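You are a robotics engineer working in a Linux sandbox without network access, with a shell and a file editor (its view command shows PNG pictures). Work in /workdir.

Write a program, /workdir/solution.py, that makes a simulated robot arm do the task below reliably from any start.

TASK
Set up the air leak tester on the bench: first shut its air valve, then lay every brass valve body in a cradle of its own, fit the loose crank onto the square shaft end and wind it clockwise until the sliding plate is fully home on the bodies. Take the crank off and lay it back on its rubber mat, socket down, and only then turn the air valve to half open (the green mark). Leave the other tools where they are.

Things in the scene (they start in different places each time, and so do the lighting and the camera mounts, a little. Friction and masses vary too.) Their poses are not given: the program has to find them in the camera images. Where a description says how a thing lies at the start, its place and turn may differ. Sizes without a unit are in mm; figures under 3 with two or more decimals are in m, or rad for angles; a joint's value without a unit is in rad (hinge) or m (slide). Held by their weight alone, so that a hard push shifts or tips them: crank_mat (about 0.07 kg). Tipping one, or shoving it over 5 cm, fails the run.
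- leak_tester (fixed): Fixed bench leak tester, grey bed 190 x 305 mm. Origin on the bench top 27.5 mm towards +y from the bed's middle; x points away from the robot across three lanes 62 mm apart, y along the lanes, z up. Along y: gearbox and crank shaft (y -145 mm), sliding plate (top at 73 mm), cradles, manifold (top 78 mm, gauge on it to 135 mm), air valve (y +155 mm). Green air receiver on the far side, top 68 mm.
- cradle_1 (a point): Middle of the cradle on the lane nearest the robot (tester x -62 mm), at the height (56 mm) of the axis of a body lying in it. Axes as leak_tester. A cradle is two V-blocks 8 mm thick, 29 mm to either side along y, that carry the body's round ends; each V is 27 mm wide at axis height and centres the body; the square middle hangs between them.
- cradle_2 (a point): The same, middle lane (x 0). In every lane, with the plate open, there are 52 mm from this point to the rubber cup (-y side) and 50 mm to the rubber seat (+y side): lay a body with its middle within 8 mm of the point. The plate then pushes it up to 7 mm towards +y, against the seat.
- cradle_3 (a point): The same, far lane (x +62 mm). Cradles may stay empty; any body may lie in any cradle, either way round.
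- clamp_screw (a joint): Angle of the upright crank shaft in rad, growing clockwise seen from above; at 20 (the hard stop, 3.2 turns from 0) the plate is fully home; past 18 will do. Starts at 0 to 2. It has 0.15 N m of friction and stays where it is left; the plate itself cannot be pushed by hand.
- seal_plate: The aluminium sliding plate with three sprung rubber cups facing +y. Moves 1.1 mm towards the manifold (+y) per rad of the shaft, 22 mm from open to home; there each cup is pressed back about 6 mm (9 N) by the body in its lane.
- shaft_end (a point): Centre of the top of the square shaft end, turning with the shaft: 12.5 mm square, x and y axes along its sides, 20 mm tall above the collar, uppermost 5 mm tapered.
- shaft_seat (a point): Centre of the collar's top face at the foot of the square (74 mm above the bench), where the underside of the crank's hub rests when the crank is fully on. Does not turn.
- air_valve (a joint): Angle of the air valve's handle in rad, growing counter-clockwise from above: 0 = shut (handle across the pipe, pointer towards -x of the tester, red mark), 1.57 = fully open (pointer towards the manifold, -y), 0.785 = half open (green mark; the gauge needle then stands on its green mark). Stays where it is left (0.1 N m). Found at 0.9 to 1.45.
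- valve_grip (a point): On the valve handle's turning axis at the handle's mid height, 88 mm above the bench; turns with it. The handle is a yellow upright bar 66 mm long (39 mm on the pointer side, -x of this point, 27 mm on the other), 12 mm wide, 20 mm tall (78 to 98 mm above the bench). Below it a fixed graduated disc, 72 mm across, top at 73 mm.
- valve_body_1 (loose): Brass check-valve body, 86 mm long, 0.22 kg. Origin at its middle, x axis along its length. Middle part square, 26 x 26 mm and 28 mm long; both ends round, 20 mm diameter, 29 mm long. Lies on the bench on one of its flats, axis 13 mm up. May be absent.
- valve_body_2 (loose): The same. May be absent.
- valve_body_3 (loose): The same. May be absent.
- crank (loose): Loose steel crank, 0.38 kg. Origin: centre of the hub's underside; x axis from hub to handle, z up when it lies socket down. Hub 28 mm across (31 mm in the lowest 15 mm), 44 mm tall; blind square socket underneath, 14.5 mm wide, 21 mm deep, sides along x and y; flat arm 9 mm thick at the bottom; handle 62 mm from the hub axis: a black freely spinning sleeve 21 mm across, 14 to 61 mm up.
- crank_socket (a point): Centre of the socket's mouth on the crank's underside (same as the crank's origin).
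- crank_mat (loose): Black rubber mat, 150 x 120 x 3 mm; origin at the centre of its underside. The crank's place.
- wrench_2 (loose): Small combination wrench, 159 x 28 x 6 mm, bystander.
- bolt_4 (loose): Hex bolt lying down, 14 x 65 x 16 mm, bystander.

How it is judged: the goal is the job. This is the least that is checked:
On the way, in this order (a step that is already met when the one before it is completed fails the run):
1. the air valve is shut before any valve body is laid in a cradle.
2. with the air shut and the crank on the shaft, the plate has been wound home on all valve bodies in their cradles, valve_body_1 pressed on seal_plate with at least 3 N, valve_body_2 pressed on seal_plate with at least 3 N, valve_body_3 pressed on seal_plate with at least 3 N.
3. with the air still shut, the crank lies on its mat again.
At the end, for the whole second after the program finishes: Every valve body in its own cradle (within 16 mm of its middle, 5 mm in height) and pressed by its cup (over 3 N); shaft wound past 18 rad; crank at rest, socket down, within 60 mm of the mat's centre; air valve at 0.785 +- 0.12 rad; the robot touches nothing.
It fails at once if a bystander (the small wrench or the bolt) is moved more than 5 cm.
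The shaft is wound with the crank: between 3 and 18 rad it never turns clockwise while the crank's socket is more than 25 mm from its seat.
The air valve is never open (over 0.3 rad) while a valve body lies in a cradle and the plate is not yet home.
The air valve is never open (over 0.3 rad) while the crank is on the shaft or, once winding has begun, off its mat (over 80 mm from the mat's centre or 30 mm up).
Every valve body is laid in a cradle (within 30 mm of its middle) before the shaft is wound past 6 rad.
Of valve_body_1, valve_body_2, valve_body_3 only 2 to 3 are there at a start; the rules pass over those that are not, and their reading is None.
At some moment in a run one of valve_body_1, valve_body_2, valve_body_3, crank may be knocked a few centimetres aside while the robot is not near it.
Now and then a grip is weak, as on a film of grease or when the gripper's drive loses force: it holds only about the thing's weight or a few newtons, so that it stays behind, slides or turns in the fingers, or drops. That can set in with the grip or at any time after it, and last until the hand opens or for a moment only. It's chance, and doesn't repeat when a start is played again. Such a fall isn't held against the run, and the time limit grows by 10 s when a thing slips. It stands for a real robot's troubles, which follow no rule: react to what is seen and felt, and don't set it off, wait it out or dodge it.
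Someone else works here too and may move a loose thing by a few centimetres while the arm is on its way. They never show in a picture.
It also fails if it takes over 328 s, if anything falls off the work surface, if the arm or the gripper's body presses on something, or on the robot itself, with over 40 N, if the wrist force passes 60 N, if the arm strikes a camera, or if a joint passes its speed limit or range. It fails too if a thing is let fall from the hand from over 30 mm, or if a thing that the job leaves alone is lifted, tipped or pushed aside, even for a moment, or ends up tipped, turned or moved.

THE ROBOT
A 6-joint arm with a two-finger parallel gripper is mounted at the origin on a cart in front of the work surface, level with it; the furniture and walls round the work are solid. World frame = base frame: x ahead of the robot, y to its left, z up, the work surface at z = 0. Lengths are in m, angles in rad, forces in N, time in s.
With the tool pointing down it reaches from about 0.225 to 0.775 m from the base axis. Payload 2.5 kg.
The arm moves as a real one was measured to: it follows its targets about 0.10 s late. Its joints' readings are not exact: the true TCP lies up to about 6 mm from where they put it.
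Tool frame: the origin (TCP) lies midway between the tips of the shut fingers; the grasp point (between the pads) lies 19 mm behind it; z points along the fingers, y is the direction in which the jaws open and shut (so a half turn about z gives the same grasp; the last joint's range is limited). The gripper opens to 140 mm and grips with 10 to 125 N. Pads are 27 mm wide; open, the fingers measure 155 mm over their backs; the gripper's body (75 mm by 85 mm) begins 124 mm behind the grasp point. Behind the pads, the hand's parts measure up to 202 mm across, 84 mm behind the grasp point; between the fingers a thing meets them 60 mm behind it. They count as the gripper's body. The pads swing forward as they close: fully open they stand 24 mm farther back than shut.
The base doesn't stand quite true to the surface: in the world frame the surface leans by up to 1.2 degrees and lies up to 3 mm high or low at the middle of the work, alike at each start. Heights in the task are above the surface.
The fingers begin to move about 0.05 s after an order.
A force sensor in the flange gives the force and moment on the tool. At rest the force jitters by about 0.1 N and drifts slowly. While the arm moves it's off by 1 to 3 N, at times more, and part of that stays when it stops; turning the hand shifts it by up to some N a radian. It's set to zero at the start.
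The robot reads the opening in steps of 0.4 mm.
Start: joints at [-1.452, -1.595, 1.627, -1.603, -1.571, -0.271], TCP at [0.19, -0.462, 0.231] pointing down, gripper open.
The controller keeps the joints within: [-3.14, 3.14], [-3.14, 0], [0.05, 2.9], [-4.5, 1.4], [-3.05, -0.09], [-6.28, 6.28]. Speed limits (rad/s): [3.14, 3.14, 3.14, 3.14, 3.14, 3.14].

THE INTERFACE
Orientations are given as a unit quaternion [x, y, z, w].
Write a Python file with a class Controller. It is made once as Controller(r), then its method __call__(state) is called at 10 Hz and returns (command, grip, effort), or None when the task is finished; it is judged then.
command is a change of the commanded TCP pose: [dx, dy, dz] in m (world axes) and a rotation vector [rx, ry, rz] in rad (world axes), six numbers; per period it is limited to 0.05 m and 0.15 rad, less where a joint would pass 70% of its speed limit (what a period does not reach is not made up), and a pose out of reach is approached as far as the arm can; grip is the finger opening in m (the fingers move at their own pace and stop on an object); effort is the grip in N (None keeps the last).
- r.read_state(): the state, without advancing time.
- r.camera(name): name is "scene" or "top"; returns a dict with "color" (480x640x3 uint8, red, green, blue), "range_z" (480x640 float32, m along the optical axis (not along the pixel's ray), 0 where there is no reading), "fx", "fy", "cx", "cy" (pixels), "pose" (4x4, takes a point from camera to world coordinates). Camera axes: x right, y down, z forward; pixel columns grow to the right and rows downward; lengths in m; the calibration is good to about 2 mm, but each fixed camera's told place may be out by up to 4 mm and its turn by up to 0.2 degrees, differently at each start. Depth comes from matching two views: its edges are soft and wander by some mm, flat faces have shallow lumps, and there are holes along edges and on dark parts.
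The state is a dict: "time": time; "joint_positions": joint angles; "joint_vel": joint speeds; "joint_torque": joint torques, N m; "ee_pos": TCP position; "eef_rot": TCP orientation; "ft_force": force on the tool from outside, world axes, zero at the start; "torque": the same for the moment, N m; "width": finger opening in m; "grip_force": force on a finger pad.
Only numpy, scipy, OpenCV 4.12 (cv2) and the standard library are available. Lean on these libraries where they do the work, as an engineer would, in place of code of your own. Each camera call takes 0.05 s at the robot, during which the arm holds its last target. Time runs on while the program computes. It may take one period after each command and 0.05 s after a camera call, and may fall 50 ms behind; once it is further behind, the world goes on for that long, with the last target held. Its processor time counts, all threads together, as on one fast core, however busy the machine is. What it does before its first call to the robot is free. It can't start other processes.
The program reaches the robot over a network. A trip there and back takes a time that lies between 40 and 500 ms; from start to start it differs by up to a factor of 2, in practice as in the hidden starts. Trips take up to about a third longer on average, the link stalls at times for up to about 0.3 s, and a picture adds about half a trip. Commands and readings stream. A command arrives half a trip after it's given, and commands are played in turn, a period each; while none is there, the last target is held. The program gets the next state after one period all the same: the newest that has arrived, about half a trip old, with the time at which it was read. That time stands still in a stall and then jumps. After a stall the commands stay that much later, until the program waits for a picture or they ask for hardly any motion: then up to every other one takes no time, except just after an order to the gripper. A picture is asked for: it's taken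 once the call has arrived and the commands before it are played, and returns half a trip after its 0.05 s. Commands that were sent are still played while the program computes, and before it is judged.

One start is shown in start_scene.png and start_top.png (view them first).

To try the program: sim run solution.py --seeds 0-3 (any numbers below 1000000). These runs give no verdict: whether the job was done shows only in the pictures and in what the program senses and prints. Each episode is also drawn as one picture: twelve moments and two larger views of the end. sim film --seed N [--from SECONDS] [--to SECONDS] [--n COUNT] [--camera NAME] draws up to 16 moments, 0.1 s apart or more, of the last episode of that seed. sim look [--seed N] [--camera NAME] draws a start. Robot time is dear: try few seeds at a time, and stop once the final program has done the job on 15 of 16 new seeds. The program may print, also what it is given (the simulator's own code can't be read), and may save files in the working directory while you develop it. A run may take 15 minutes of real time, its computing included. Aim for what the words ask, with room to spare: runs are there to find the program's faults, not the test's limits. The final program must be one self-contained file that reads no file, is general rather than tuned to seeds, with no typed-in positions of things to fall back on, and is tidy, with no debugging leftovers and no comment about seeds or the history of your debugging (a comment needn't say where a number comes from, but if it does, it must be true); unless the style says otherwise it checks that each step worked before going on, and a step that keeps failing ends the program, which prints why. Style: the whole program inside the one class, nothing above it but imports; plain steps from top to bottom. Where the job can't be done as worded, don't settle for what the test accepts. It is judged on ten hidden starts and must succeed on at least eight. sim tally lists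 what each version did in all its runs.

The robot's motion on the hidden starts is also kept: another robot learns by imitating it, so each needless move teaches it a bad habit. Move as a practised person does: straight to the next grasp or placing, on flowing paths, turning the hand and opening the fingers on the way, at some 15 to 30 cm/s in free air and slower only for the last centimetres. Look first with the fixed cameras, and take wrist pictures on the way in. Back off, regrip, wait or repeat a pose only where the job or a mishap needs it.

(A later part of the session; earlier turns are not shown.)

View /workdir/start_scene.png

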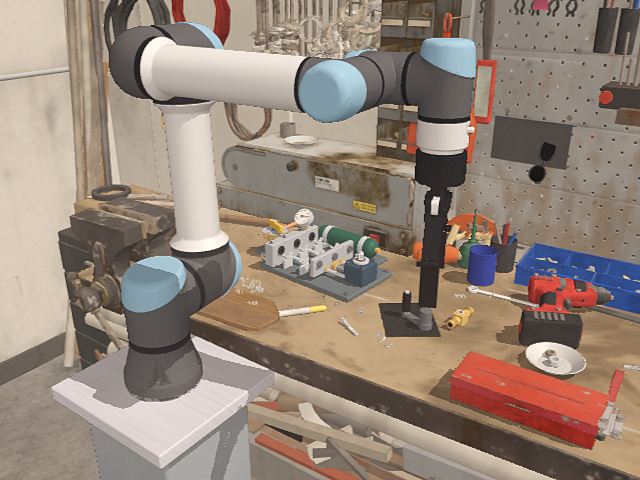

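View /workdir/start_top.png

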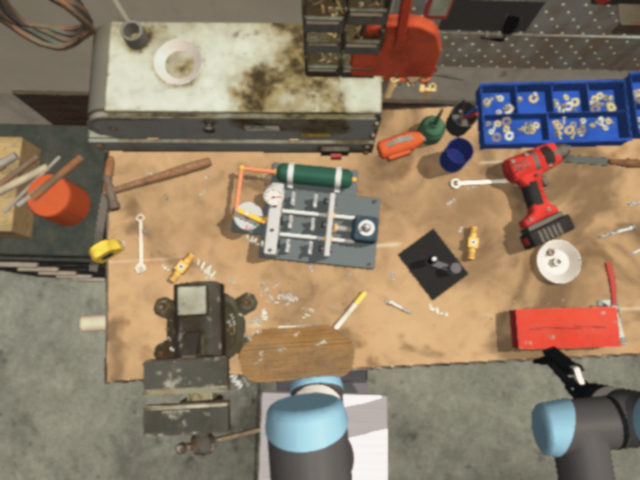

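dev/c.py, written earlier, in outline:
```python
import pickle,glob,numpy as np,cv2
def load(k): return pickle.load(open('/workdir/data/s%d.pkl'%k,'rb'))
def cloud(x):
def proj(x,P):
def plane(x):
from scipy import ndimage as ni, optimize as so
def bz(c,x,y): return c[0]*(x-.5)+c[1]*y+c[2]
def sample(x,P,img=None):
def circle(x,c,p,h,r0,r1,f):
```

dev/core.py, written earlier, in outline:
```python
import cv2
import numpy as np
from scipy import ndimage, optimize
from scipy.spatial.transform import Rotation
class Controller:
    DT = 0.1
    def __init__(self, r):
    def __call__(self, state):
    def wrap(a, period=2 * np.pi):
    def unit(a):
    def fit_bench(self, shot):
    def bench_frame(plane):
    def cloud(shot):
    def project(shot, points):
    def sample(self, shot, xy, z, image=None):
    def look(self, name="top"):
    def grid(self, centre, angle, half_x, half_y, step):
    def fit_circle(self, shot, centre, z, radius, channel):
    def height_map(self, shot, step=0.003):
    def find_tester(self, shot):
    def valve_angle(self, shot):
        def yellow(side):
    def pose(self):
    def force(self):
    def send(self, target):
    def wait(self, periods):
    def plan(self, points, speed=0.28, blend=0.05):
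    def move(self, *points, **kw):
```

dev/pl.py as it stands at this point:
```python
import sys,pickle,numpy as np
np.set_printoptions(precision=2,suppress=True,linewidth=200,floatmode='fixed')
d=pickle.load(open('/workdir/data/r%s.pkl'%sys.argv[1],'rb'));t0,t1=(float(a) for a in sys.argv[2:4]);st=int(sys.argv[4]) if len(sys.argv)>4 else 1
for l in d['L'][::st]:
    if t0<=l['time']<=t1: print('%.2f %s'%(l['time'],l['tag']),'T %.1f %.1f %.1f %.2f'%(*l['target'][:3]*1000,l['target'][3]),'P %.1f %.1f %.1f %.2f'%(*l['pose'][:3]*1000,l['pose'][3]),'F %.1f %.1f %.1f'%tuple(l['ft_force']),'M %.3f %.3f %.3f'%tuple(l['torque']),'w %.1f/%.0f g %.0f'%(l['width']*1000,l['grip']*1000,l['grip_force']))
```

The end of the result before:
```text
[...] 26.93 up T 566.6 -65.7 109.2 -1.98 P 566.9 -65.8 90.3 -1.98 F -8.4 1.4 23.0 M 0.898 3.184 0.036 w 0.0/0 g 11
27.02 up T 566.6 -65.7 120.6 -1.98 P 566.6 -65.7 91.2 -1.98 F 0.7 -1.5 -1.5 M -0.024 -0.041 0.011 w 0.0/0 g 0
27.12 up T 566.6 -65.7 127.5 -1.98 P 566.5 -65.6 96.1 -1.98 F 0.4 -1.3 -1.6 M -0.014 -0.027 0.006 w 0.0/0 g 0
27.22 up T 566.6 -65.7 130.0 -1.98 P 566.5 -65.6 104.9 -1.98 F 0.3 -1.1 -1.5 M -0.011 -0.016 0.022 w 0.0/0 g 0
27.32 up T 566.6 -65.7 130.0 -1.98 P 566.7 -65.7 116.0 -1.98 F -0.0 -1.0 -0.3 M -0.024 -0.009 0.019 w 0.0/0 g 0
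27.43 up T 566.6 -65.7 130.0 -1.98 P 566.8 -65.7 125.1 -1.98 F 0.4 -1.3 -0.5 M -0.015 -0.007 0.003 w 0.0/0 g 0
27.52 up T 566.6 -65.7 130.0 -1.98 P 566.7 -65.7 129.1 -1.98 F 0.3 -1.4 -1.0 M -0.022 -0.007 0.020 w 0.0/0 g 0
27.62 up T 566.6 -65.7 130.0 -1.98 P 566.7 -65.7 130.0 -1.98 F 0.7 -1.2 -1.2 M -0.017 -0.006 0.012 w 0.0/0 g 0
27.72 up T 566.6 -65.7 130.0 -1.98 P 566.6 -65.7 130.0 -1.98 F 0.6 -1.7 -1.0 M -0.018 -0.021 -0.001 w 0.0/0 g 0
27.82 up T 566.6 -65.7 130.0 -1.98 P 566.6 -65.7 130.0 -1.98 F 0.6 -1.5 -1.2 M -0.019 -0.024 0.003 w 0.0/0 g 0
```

```bash
cd /workdir; cat > dev/sp.py <<'E'
import sys,pickle,numpy as np,cv2
d=pickle.load(open('/workdir/data/r%s.pkl'%sys.argv[1],'rb'));P=d['pics']
if len(sys.argv)>2: P=[P[int(i)] for i in sys.argv[2].split(',')]
A=[]
for i,p in enumerate(P):
    a=p[2]['color'].copy();cv2.putText(a,'%d %s %.1f'%(i,p[0],p[3]['time']),(5,20),0,.7,(255,0,0),2);A.append(a)
while len(A)%3:A.append(A[0]*0)
cv2.imwrite('/workdir/pics/p.png',np.vstack([np.hstack(A[i:i+3]) for i in range(0,len(A),3)])[...,::-1])
E
python3 dev/sp.py 3
```

View /workdir/pics/p.png

View /workdir/pics/film_21_3.png

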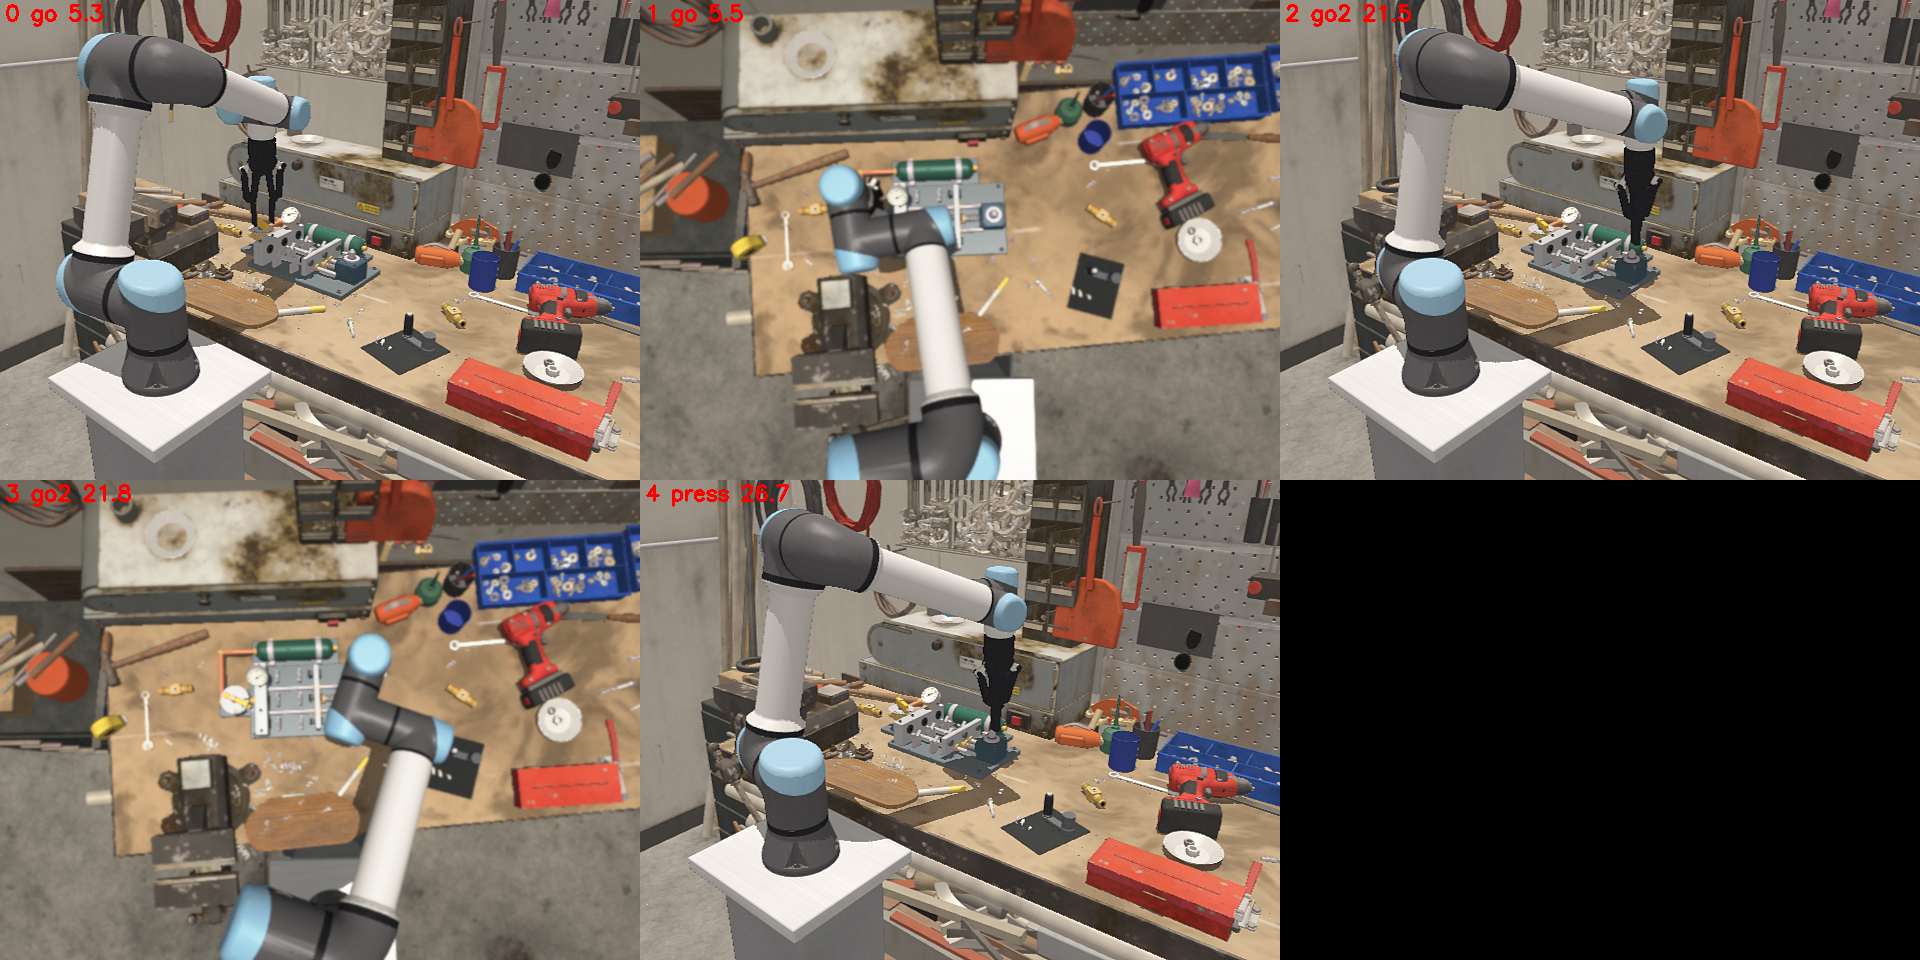

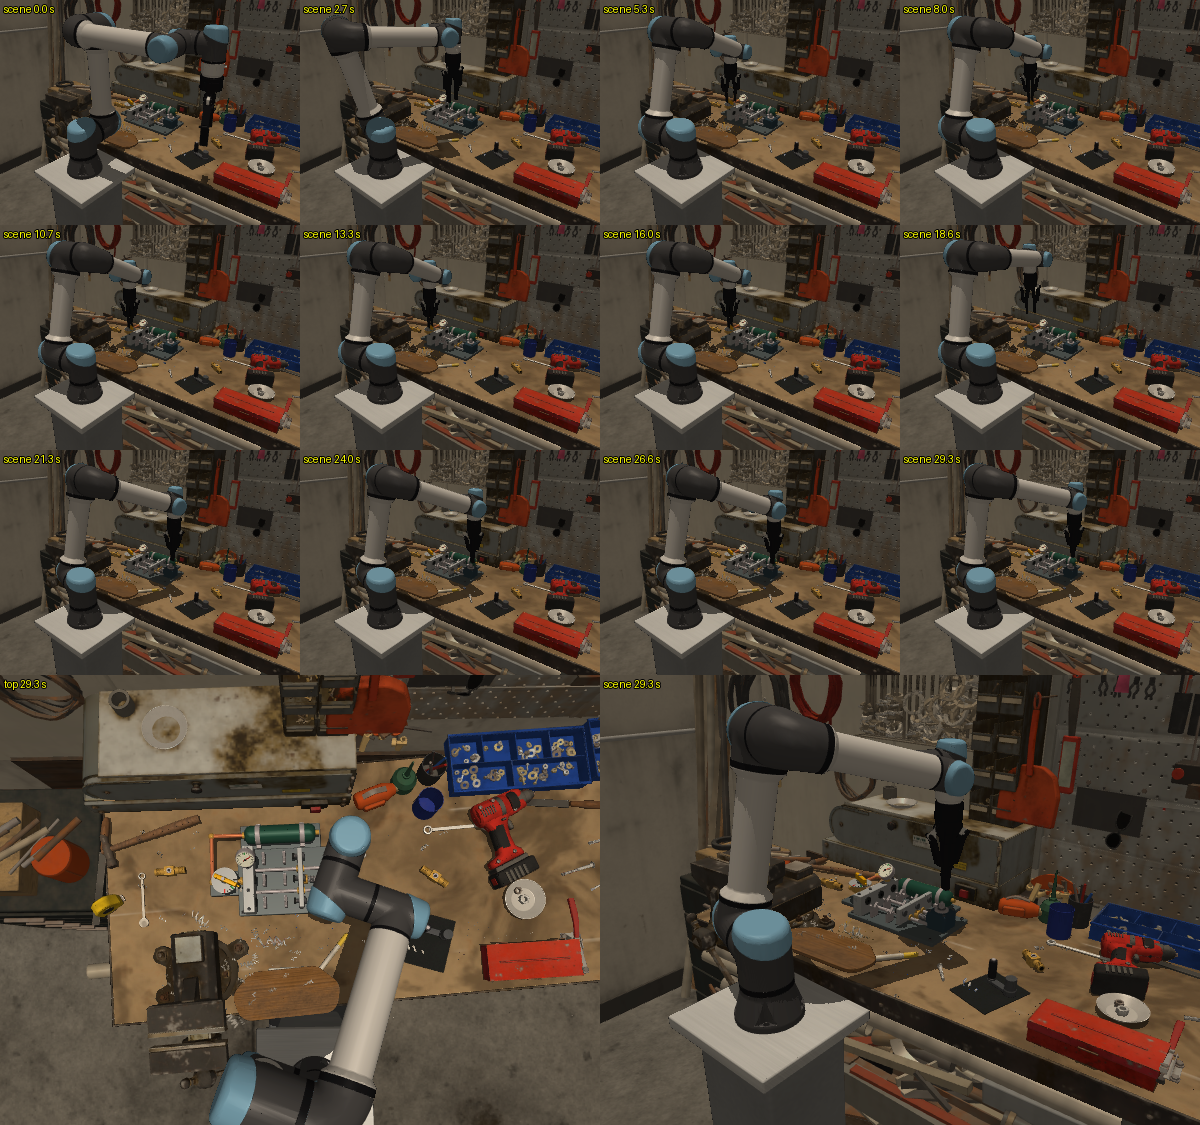

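```bash
cd /workdir; cat > dev/t2.py <<'E'
from c import *
from core import Controller
class R:
    def __init__(s,k): s.d=load(k)
    def camera(s,n): return s.d[n][0]
A=[]
for k in (1,7,11,12,17,14):
    r=R(k);Controller.job=lambda s:0;c=Controller(r);c.state=r.d['state'];sh=c.setup()['top']
    g=c.grid(np.array([.52,.05]),np.pi,.22,.56,.002)
    C=c.sample(sh,g,.02);y=(C[...,1]-C[...,2])/(C[...,1]+20)
    A.append(np.hstack([np.clip(C,0,255)[...,::-1],cv2.applyColorMap(np.clip((y-.1)/.5*255,0,255).astype(np.uint8),cv2.COLORMAP_TURBO)]))
cv2.imwrite('pics/a.png',cv2.resize(np.vstack(A).astype(np.uint8),None,fx=1.5,fy=1.5))
A=[]
for k in range(20):
    r=R(k);c=Controller(r);c.state=r.d['state'];S=c.setup();sh=S['top'];P=c.cloud(sh)
    m=(sh['color'].max(2)<95)&(P[...,2]<.012)&(P[...,1]<-.15)&(P[...,1]>-.55)&(P[...,0]>.27)&(P[...,0]<.62)&(P[...,2]>-.01)
    l,n=ni.label(ni.binary_opening(m,iterations=2));p=np.nanmean(P[l==np.argmax(np.bincount(l.ravel())[1:])+1],0);print(k,p)
    g=c.grid(p[:2],np.pi,.1,.1,.001)
    u=c.project(S['scene'],p).astype(int);b=cv2.resize(S['scene']['color'][u[1]-45:u[1]+35,u[0]-40:u[0]+40],(201,201),interpolation=cv2.INTER_CUBIC)
    A.append(np.hstack([np.clip(c.sample(sh,g,.047),0,255),b])[...,::-1])
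cv2.imwrite('pics/b.png',np.vstack([np.hstack(A[i:i+4]) for i in range(0,20,4)]).astype(np.uint8))
E
python3 dev/t2.py
```

View /workdir/pics/a.png

View /workdir/pics/b.png

```text
0 [ 0.5564 -0.4289  0.0024]
1 [ 0.4514 -0.3287  0.0026]
2 [ 0.4324 -0.317   0.003 ]
3 [ 0.3815 -0.3317  0.0031]
4 [ 0.4547 -0.2667  0.0026]
5 [ 0.5061 -0.342   0.0027]
6 [ 0.5408 -0.4183  0.0024]
7 [ 0.4328 -0.3961  0.0034]
8 [ 0.4399 -0.2732  0.002 ]
9 [ 0.5201 -0.3565  0.0028]
10 [ 0.4374 -0.332   0.0024]
11 [ 0.3442 -0.3651  0.0022]
12 [ 0.4429 -0.2683  0.003 ]
13 [ 0.5316 -0.3335  0.002 ]
14 [ 0.5422 -0.3954  0.0028]
15 [ 0.4315 -0.2182  0.0026]
16 [ 0.3863 -0.4072  0.0025]
17 [ 0.491  -0.3249  0.0024]
18 [ 0.3786 -0.3876  0.0028]
19 [ 0.3621 -0.2797  0.0027]
```

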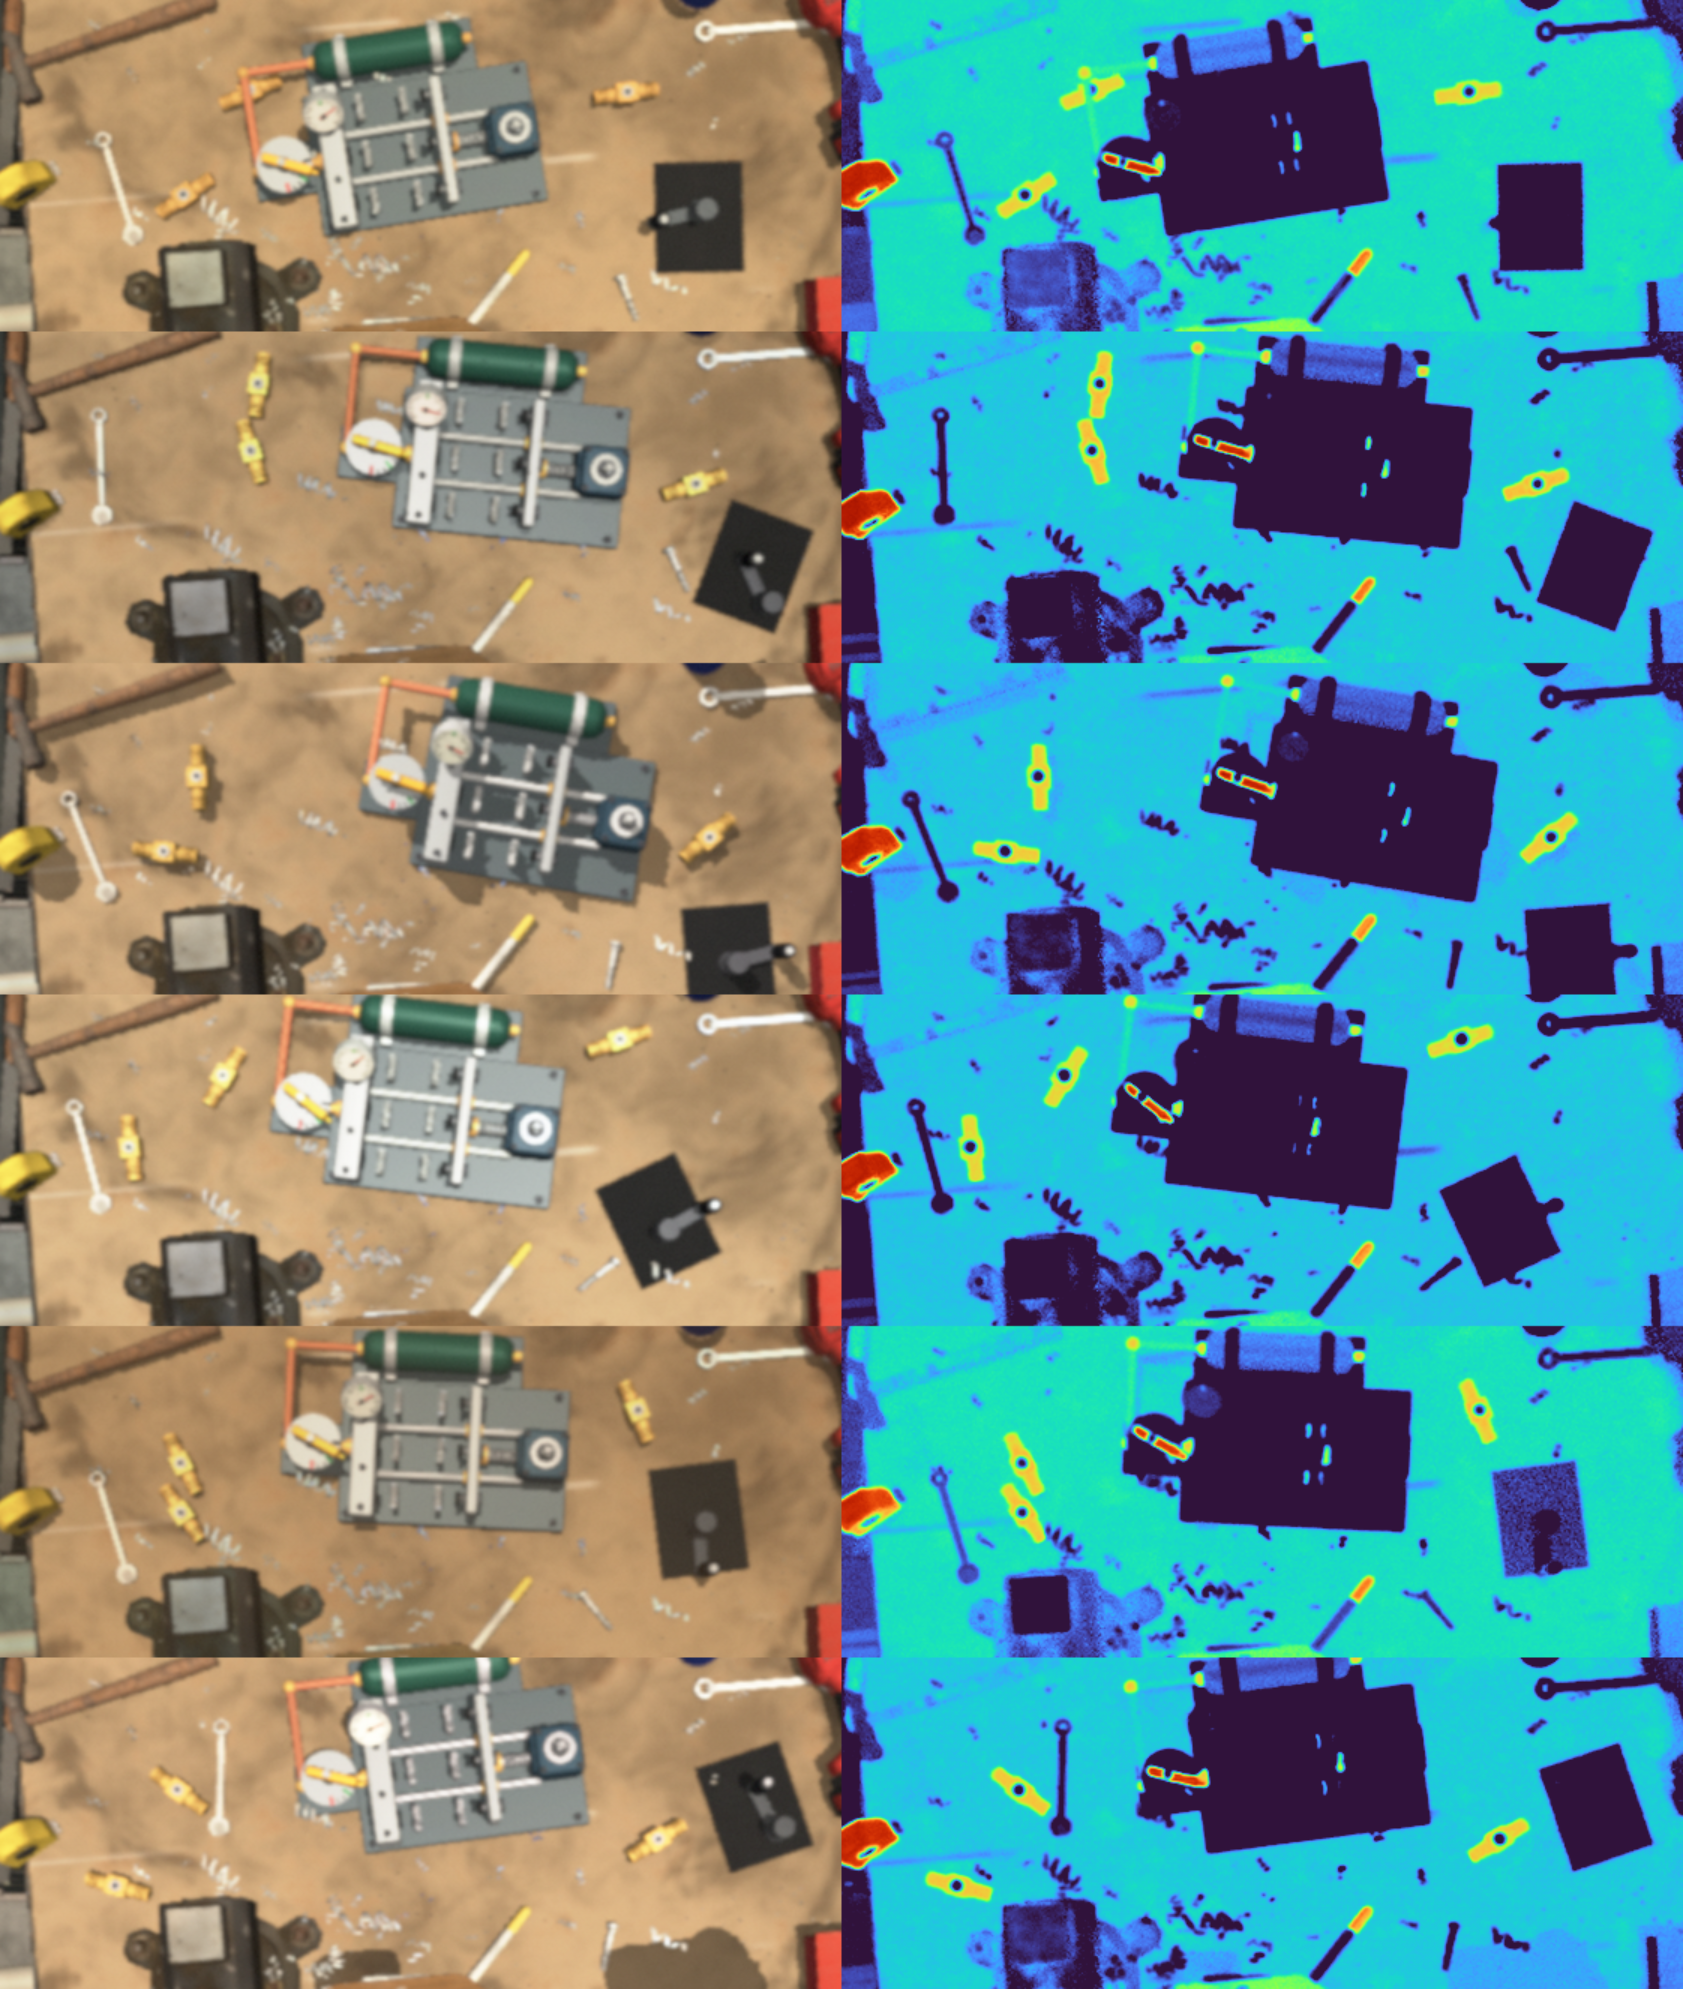

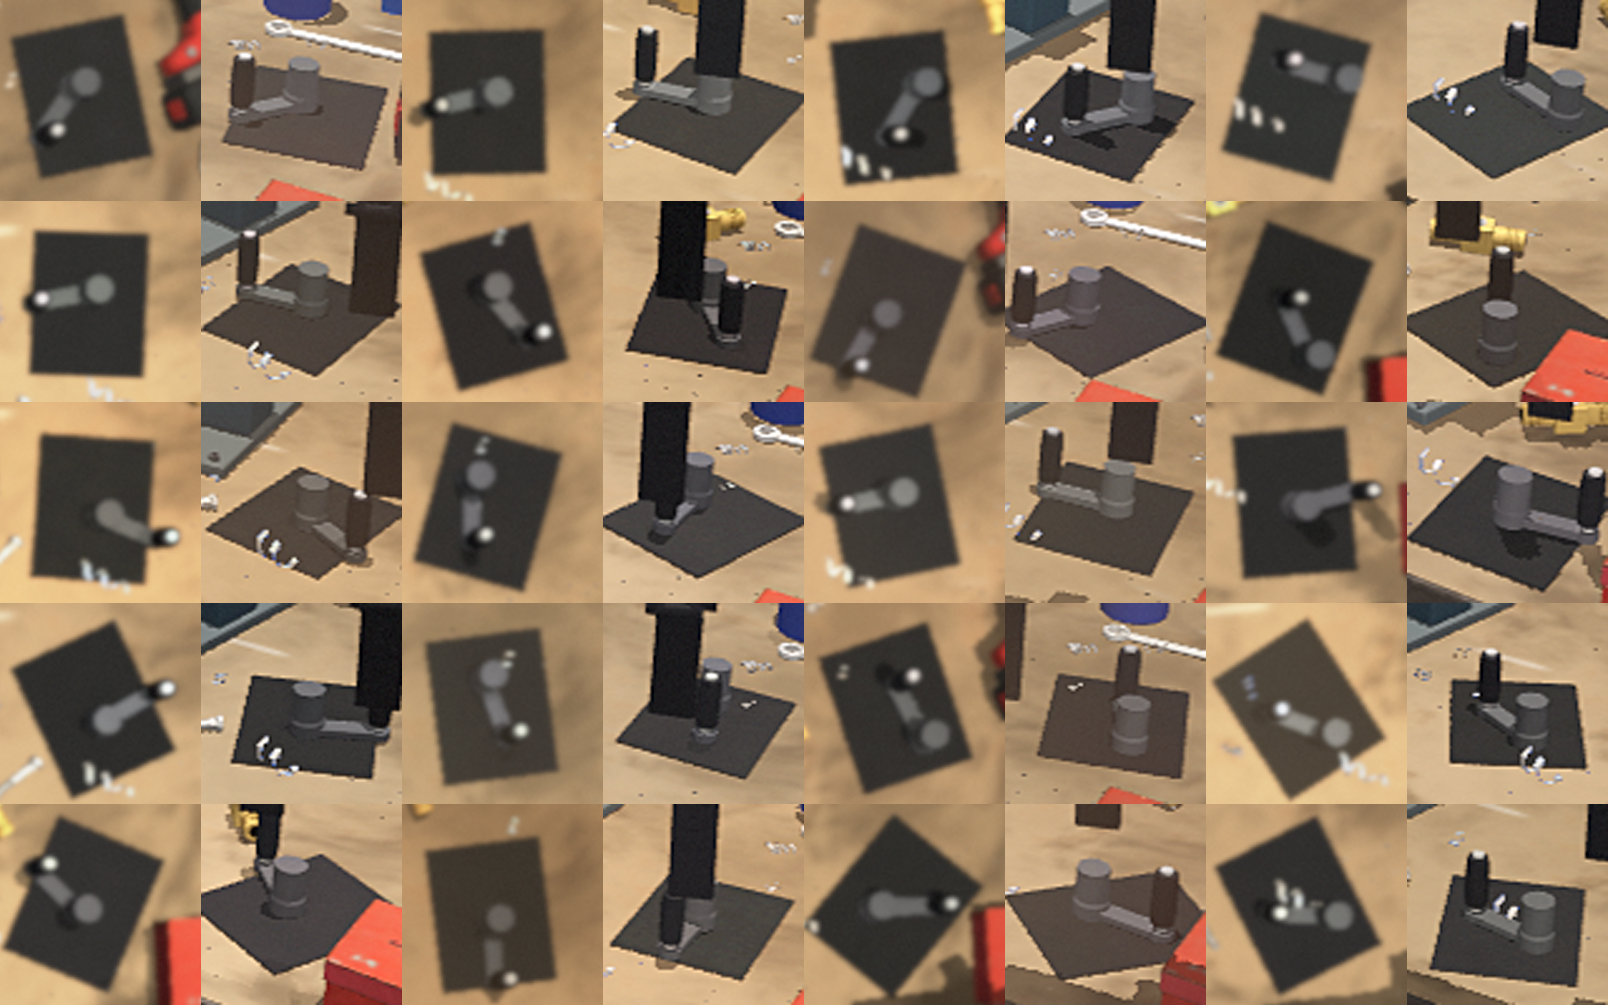

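```bash
cd /workdir; cat > dev/more.py <<'E'

    def side_force(self):
        m = self.state["torque"] @ self.frame[:3, :3]
        return np.array([-m[1], m[0]]) / 0.345

    def rest(self, periods):
        loads = []
        for _ in range(periods):
            yield from self.send(self.target)
            loads.append(np.r_[self.side_force(), self.force()[2]])
        self.zero = np.mean(loads[-2:], 0)

    def load(self):
        return np.r_[self.side_force(), self.force()[2]] - self.zero

    def turn_valve(self, start, goal):
        yaw = self.target[3]
        self.grip, self.effort = 0.0, 12.0
        yield from self.rest(3)
        centre = self.target[:2].copy()
        rows, values = [0.05 * np.eye(2)], [0.05 * centre]
        steps = int(abs(goal - start) / 0.075) + 2
        turns = np.r_[np.zeros(7), (goal - start) * (1 - np.cos(np.linspace(0, np.pi, steps))) / 2, np.full(6, goal - start)]
        for turn in turns:
            pose, load = self.pose(), self.load()[:2]
            across = self.unit(pose[3] + np.pi / 2)
            if self.state["grip_force"] > 5:
                gap = max(self.state["width"] - 0.0115, 0) / 2
                weight = 1 / (1 + abs(load @ across) / 3)
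                rows.append(weight * across[None])
                values.append([weight * (across @ (pose[:2] + load / 24000) + gap * np.tanh(load @ across / 5))])
                centre = np.linalg.lstsq(np.vstack(rows), np.concatenate(values), rcond=None)[0]
            yield from self.send([*centre, self.target[2], yaw + turn])
        return centre

    def find_mat(self, shot):
        xy = self.grid(np.array([0.47, -0.3]), 0, 0.24, 0.3, 0.002)
        light = self.sample(shot, xy, 0.003).max(2)
        low = self.sample(shot, xy, 0.003, np.nan_to_num(self.cloud(shot)[..., 2])) < 0.015
        dark = ndimage.binary_opening((light < 0.55 * np.median(light[low])) & low, iterations=3)
        best = None
        for outline in cv2.findContours(dark.astype(np.uint8), cv2.RETR_EXTERNAL, cv2.CHAIN_APPROX_SIMPLE)[0]:
            (j, i), size, _ = cv2.minAreaRect(outline)
            misfit = abs(np.sort(size) * 0.002 - [0.12, 0.15]).sum()
            if best is None or misfit < best[0]:
                best = misfit, xy[0, 0] + np.array([i, j]) * 0.002
        return best

    def find_crank(self, shot, near, base, reach=0.09):
        heights = self.height_map(shot)
        i, j = np.rint((near - [0.14, -0.69]) / 0.003).astype(int)
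        n = int(reach / 0.003) + 30
        window = np.clip(np.pad(heights, n)[i:i + 2 * n + 1, j:j + 2 * n + 1] - base, 0, 0.1).astype(np.float32)
        best = (-1,)
        for angle in np.radians(np.arange(0, 360, 10)):
            x, y = np.moveaxis(self.grid(np.zeros(2), -angle, 0.09, 0.09, 0.003), -1, 0)
            hub, handle = np.hypot(x, y), np.hypot(x - 0.062, y)
            model = np.max([0.044 * (hub < 0.015), 0.058 * (handle < 0.012), 0.009 * ((abs(y) < 0.01) & (abs(x - 0.031) < 0.031))], 0)
            mask = ((hub < 0.027) | (handle < 0.024)).astype(np.float32)
            cost = cv2.matchTemplate(window, cv2.GaussianBlur(model.astype(np.float32), (0, 0), 1), cv2.TM_SQDIFF, mask=mask)
            low, _, (b, a), _ = cv2.minMaxLoc(cost)
            score = 1 - low / (model ** 2).sum()
            if score > best[0]:
                best = score, angle, np.array([0.14, -0.69]) + np.array([i - n + a + 30, j - n + b + 30]) * 0.003
        score, angle, hub = best
        cap = hub + 0.062 * self.unit(angle)
        for reach in (0.008, 0.002):
            xy = self.grid(cap, 0, 0.02, 0.02, 0.0005)
            light = self.sample(shot, xy, base + 0.064)[..., 2]
            spot = cv2.GaussianBlur(light, (0, 0), 5) - cv2.GaussianBlur(light, (0, 0), 10)
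            cap = xy.reshape(-1, 2)[np.where(np.linalg.norm(xy - cap, axis=2) < reach, spot, -99).argmax()]
        rays = self.unit(np.linspace(0, 2 * np.pi, 36, endpoint=False))
        trial = (cap - 0.062 * self.unit(np.arctan2(*(cap - hub)[::-1]) + np.arange(-0.12, 0.12, 0.005))[:, None])
        ring = [self.sample(shot, trial + radius * rays, base + 0.044) for radius in (0.008, 0.012, 0.016)]
        edge = np.linalg.norm(ring[2] - ring[1], axis=2)
        rough = np.linalg.norm(ring[1] - np.median(ring[0], axis=(0, 1)), axis=2)
        hub2 = trial[(np.sqrt(edge + 2) - np.sqrt(rough + 2)).mean(1).argmax(), 0]
        return score, hub2, np.arctan2(*(cap - hub2)[::-1]), hub, cap

    def plate_position(self, shot):
        along = np.arange(-0.07, -0.015, 0.0001)
        across = np.r_[-0.05:-0.04:0.001, 0.04:0.05:0.001, -0.078:-0.073:0.001, 0.073:0.078:0.001]
        xy = self.origin + across[:, None, None] * self.unit(self.yaw) + along[None, :, None] * self.unit(self.yaw + np.pi / 2)
        slope = ndimage.gaussian_filter1d(self.sample(shot, xy, 0.073)[..., 2].mean(0), 8, order=1)
        return along[slope.argmax()], along[slope.argmin()]
E
cat > dev/t2.py <<'E'
from c import *
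exec(open('dev/core.py').read()+open('dev/more.py').read())
import time
class R:
    def __init__(s,k): s.d=load(k)
    def camera(s,n): return s.d[n][0]
A=[]
for k in range(20):
    r=R(k);Controller.job=lambda s:0;c=Controller(r);c.state=r.d['state'];S=c.setup();sh=S['top'];c.find_tester(sh);t=time.time()
    mis,m=c.find_mat(sh);sc,hub,a,h0,cap=c.find_crank(sh,m,.003);print(k,round(mis,4),m,round(sc,2),(hub-h0)*1000,np.array(c.plate_position(sh))*1000,round(time.time()-t,2),c.origin[1]-sh['pose'][1,3])
    g=c.grid(hub,0,.08,.08,.0005);im=np.clip(c.sample(sh,g,.047)*1.5,0,255).astype(np.uint8)[...,::-1].copy()
    cv2.circle(im,(160,160),28,(0,0,255));q=c.project(sh,np.r_[cap,.067]);D=np.linalg.norm(c.project(sh,np.dstack([g,np.full(g.shape[:2],.047)]))-q,axis=2);i,j=np.unravel_index(D.argmin(),D.shape);cv2.circle(im,(int(j),int(i)),12,(0,0,255));A.append(im)
cv2.imwrite('pics/b.png',np.vstack([np.hstack(A[i:i+5]) for i in range(0,20,5)]).astype(np.uint8))
E
python3 dev/t2.py
```

View /workdir/pics/b.png

```text
0 0.0033 [ 0.5672 -0.4245] 0.91 [-2.6805 -1.2373] [-58.7 -45.7] 0.18 0.08463376634683276
1 0.008 [ 0.453 -0.326] 0.92 [-6.6234  0.1233] [-58.6 -45.5] 0.14 0.03609523866538611
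2 0.0057 [ 0.4286 -0.3177] 0.91 [-1.1327  1.4291] [-58.1 -44.9] 0.2 -0.05929646162854359
3 0.0068 [ 0.3863 -0.3325] 0.93 [-0.0017 -0.0055] [-59.4 -47.2] 0.18 0.05902909535327841
4 0.0075 [ 0.4555 -0.265 ] 0.95 [0.3323 1.6526] [-58.3 -45.1] 0.14 -0.008462250671993448
5 0.0045 [ 0.507 -0.346] 0.83 [ 0.5216 -2.0258] [-59.4 -46.3] 0.14 -0.010468179929769714
6 0.0067 [ 0.5372 -0.4154] 0.93 [-4.0105  3.4818] [-56.7 -44.1] 0.14 0.027521987664368308
7 0.0057 [ 0.4291 -0.3984] 0.87 [-0.4818 -2.886 ] [-58.1 -45.4] 0.13 -0.08746368939158625
8 0.0075 [ 0.4374 -0.2762] 0.88 [1.3651 3.1627] [-57.1 -44.5] 0.13 -0.026312323893205807
9 0.0041 [ 0.5217 -0.3541] 0.88 [-3.      0.9762] [-57.4 -44.7] 0.12 -0.020767128941819625
10 0.0071 [ 0.4381 -0.3287] 0.9 [ 2.0878 -1.0948] [-58.3 -45.4] 0.12 -0.03492353733966489
11 0.0083 [ 0.3447 -0.3665] 0.82 [-3.2598  0.4664] [-59.  -45.2] 0.12 -0.10025641958842159
12 0.0071 [ 0.4401 -0.2706] 0.93 [-1.9763  3.5781] [-58.6 -45.6] 0.11 0.020320205386387444
13 0.0047 [ 0.534  -0.3342] 0.92 [-2.2814  0.8894] [-59.3 -47. ] 0.11 0.03201453335349456
14 0.005 [ 0.5443 -0.3999] 0.84 [-3.8148  2.3979] [-57.3 -44. ] 0.11 -0.010122996291373327
15 0.011 [ 0.4288 -0.2182] 0.95 [1.6201 3.3278] [-58.2 -45.1] 0.14 0.08465049280236095
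16 0.0051 [ 0.3888 -0.4033] 0.91 [ 2.0616 -1.895 ] [-58.1 -44.7] 0.14 -0.05212590919983438
17 0.009 [ 0.4855 -0.3259] 0.86 [1.8409 3.4394] [-59.1 -46.5] 0.14 -0.0047363624692601525
18 0.0049 [ 0.3792 -0.3888] 0.92 [-2.7902 -0.0134] [-57.6 -44.9] 0.15 0.08088560476354892
19 0.0097 [ 0.3622 -0.2804] 0.91 [3.7422 0.0911] [-58.1 -45.8] 0.16 0.038416901070071514
```

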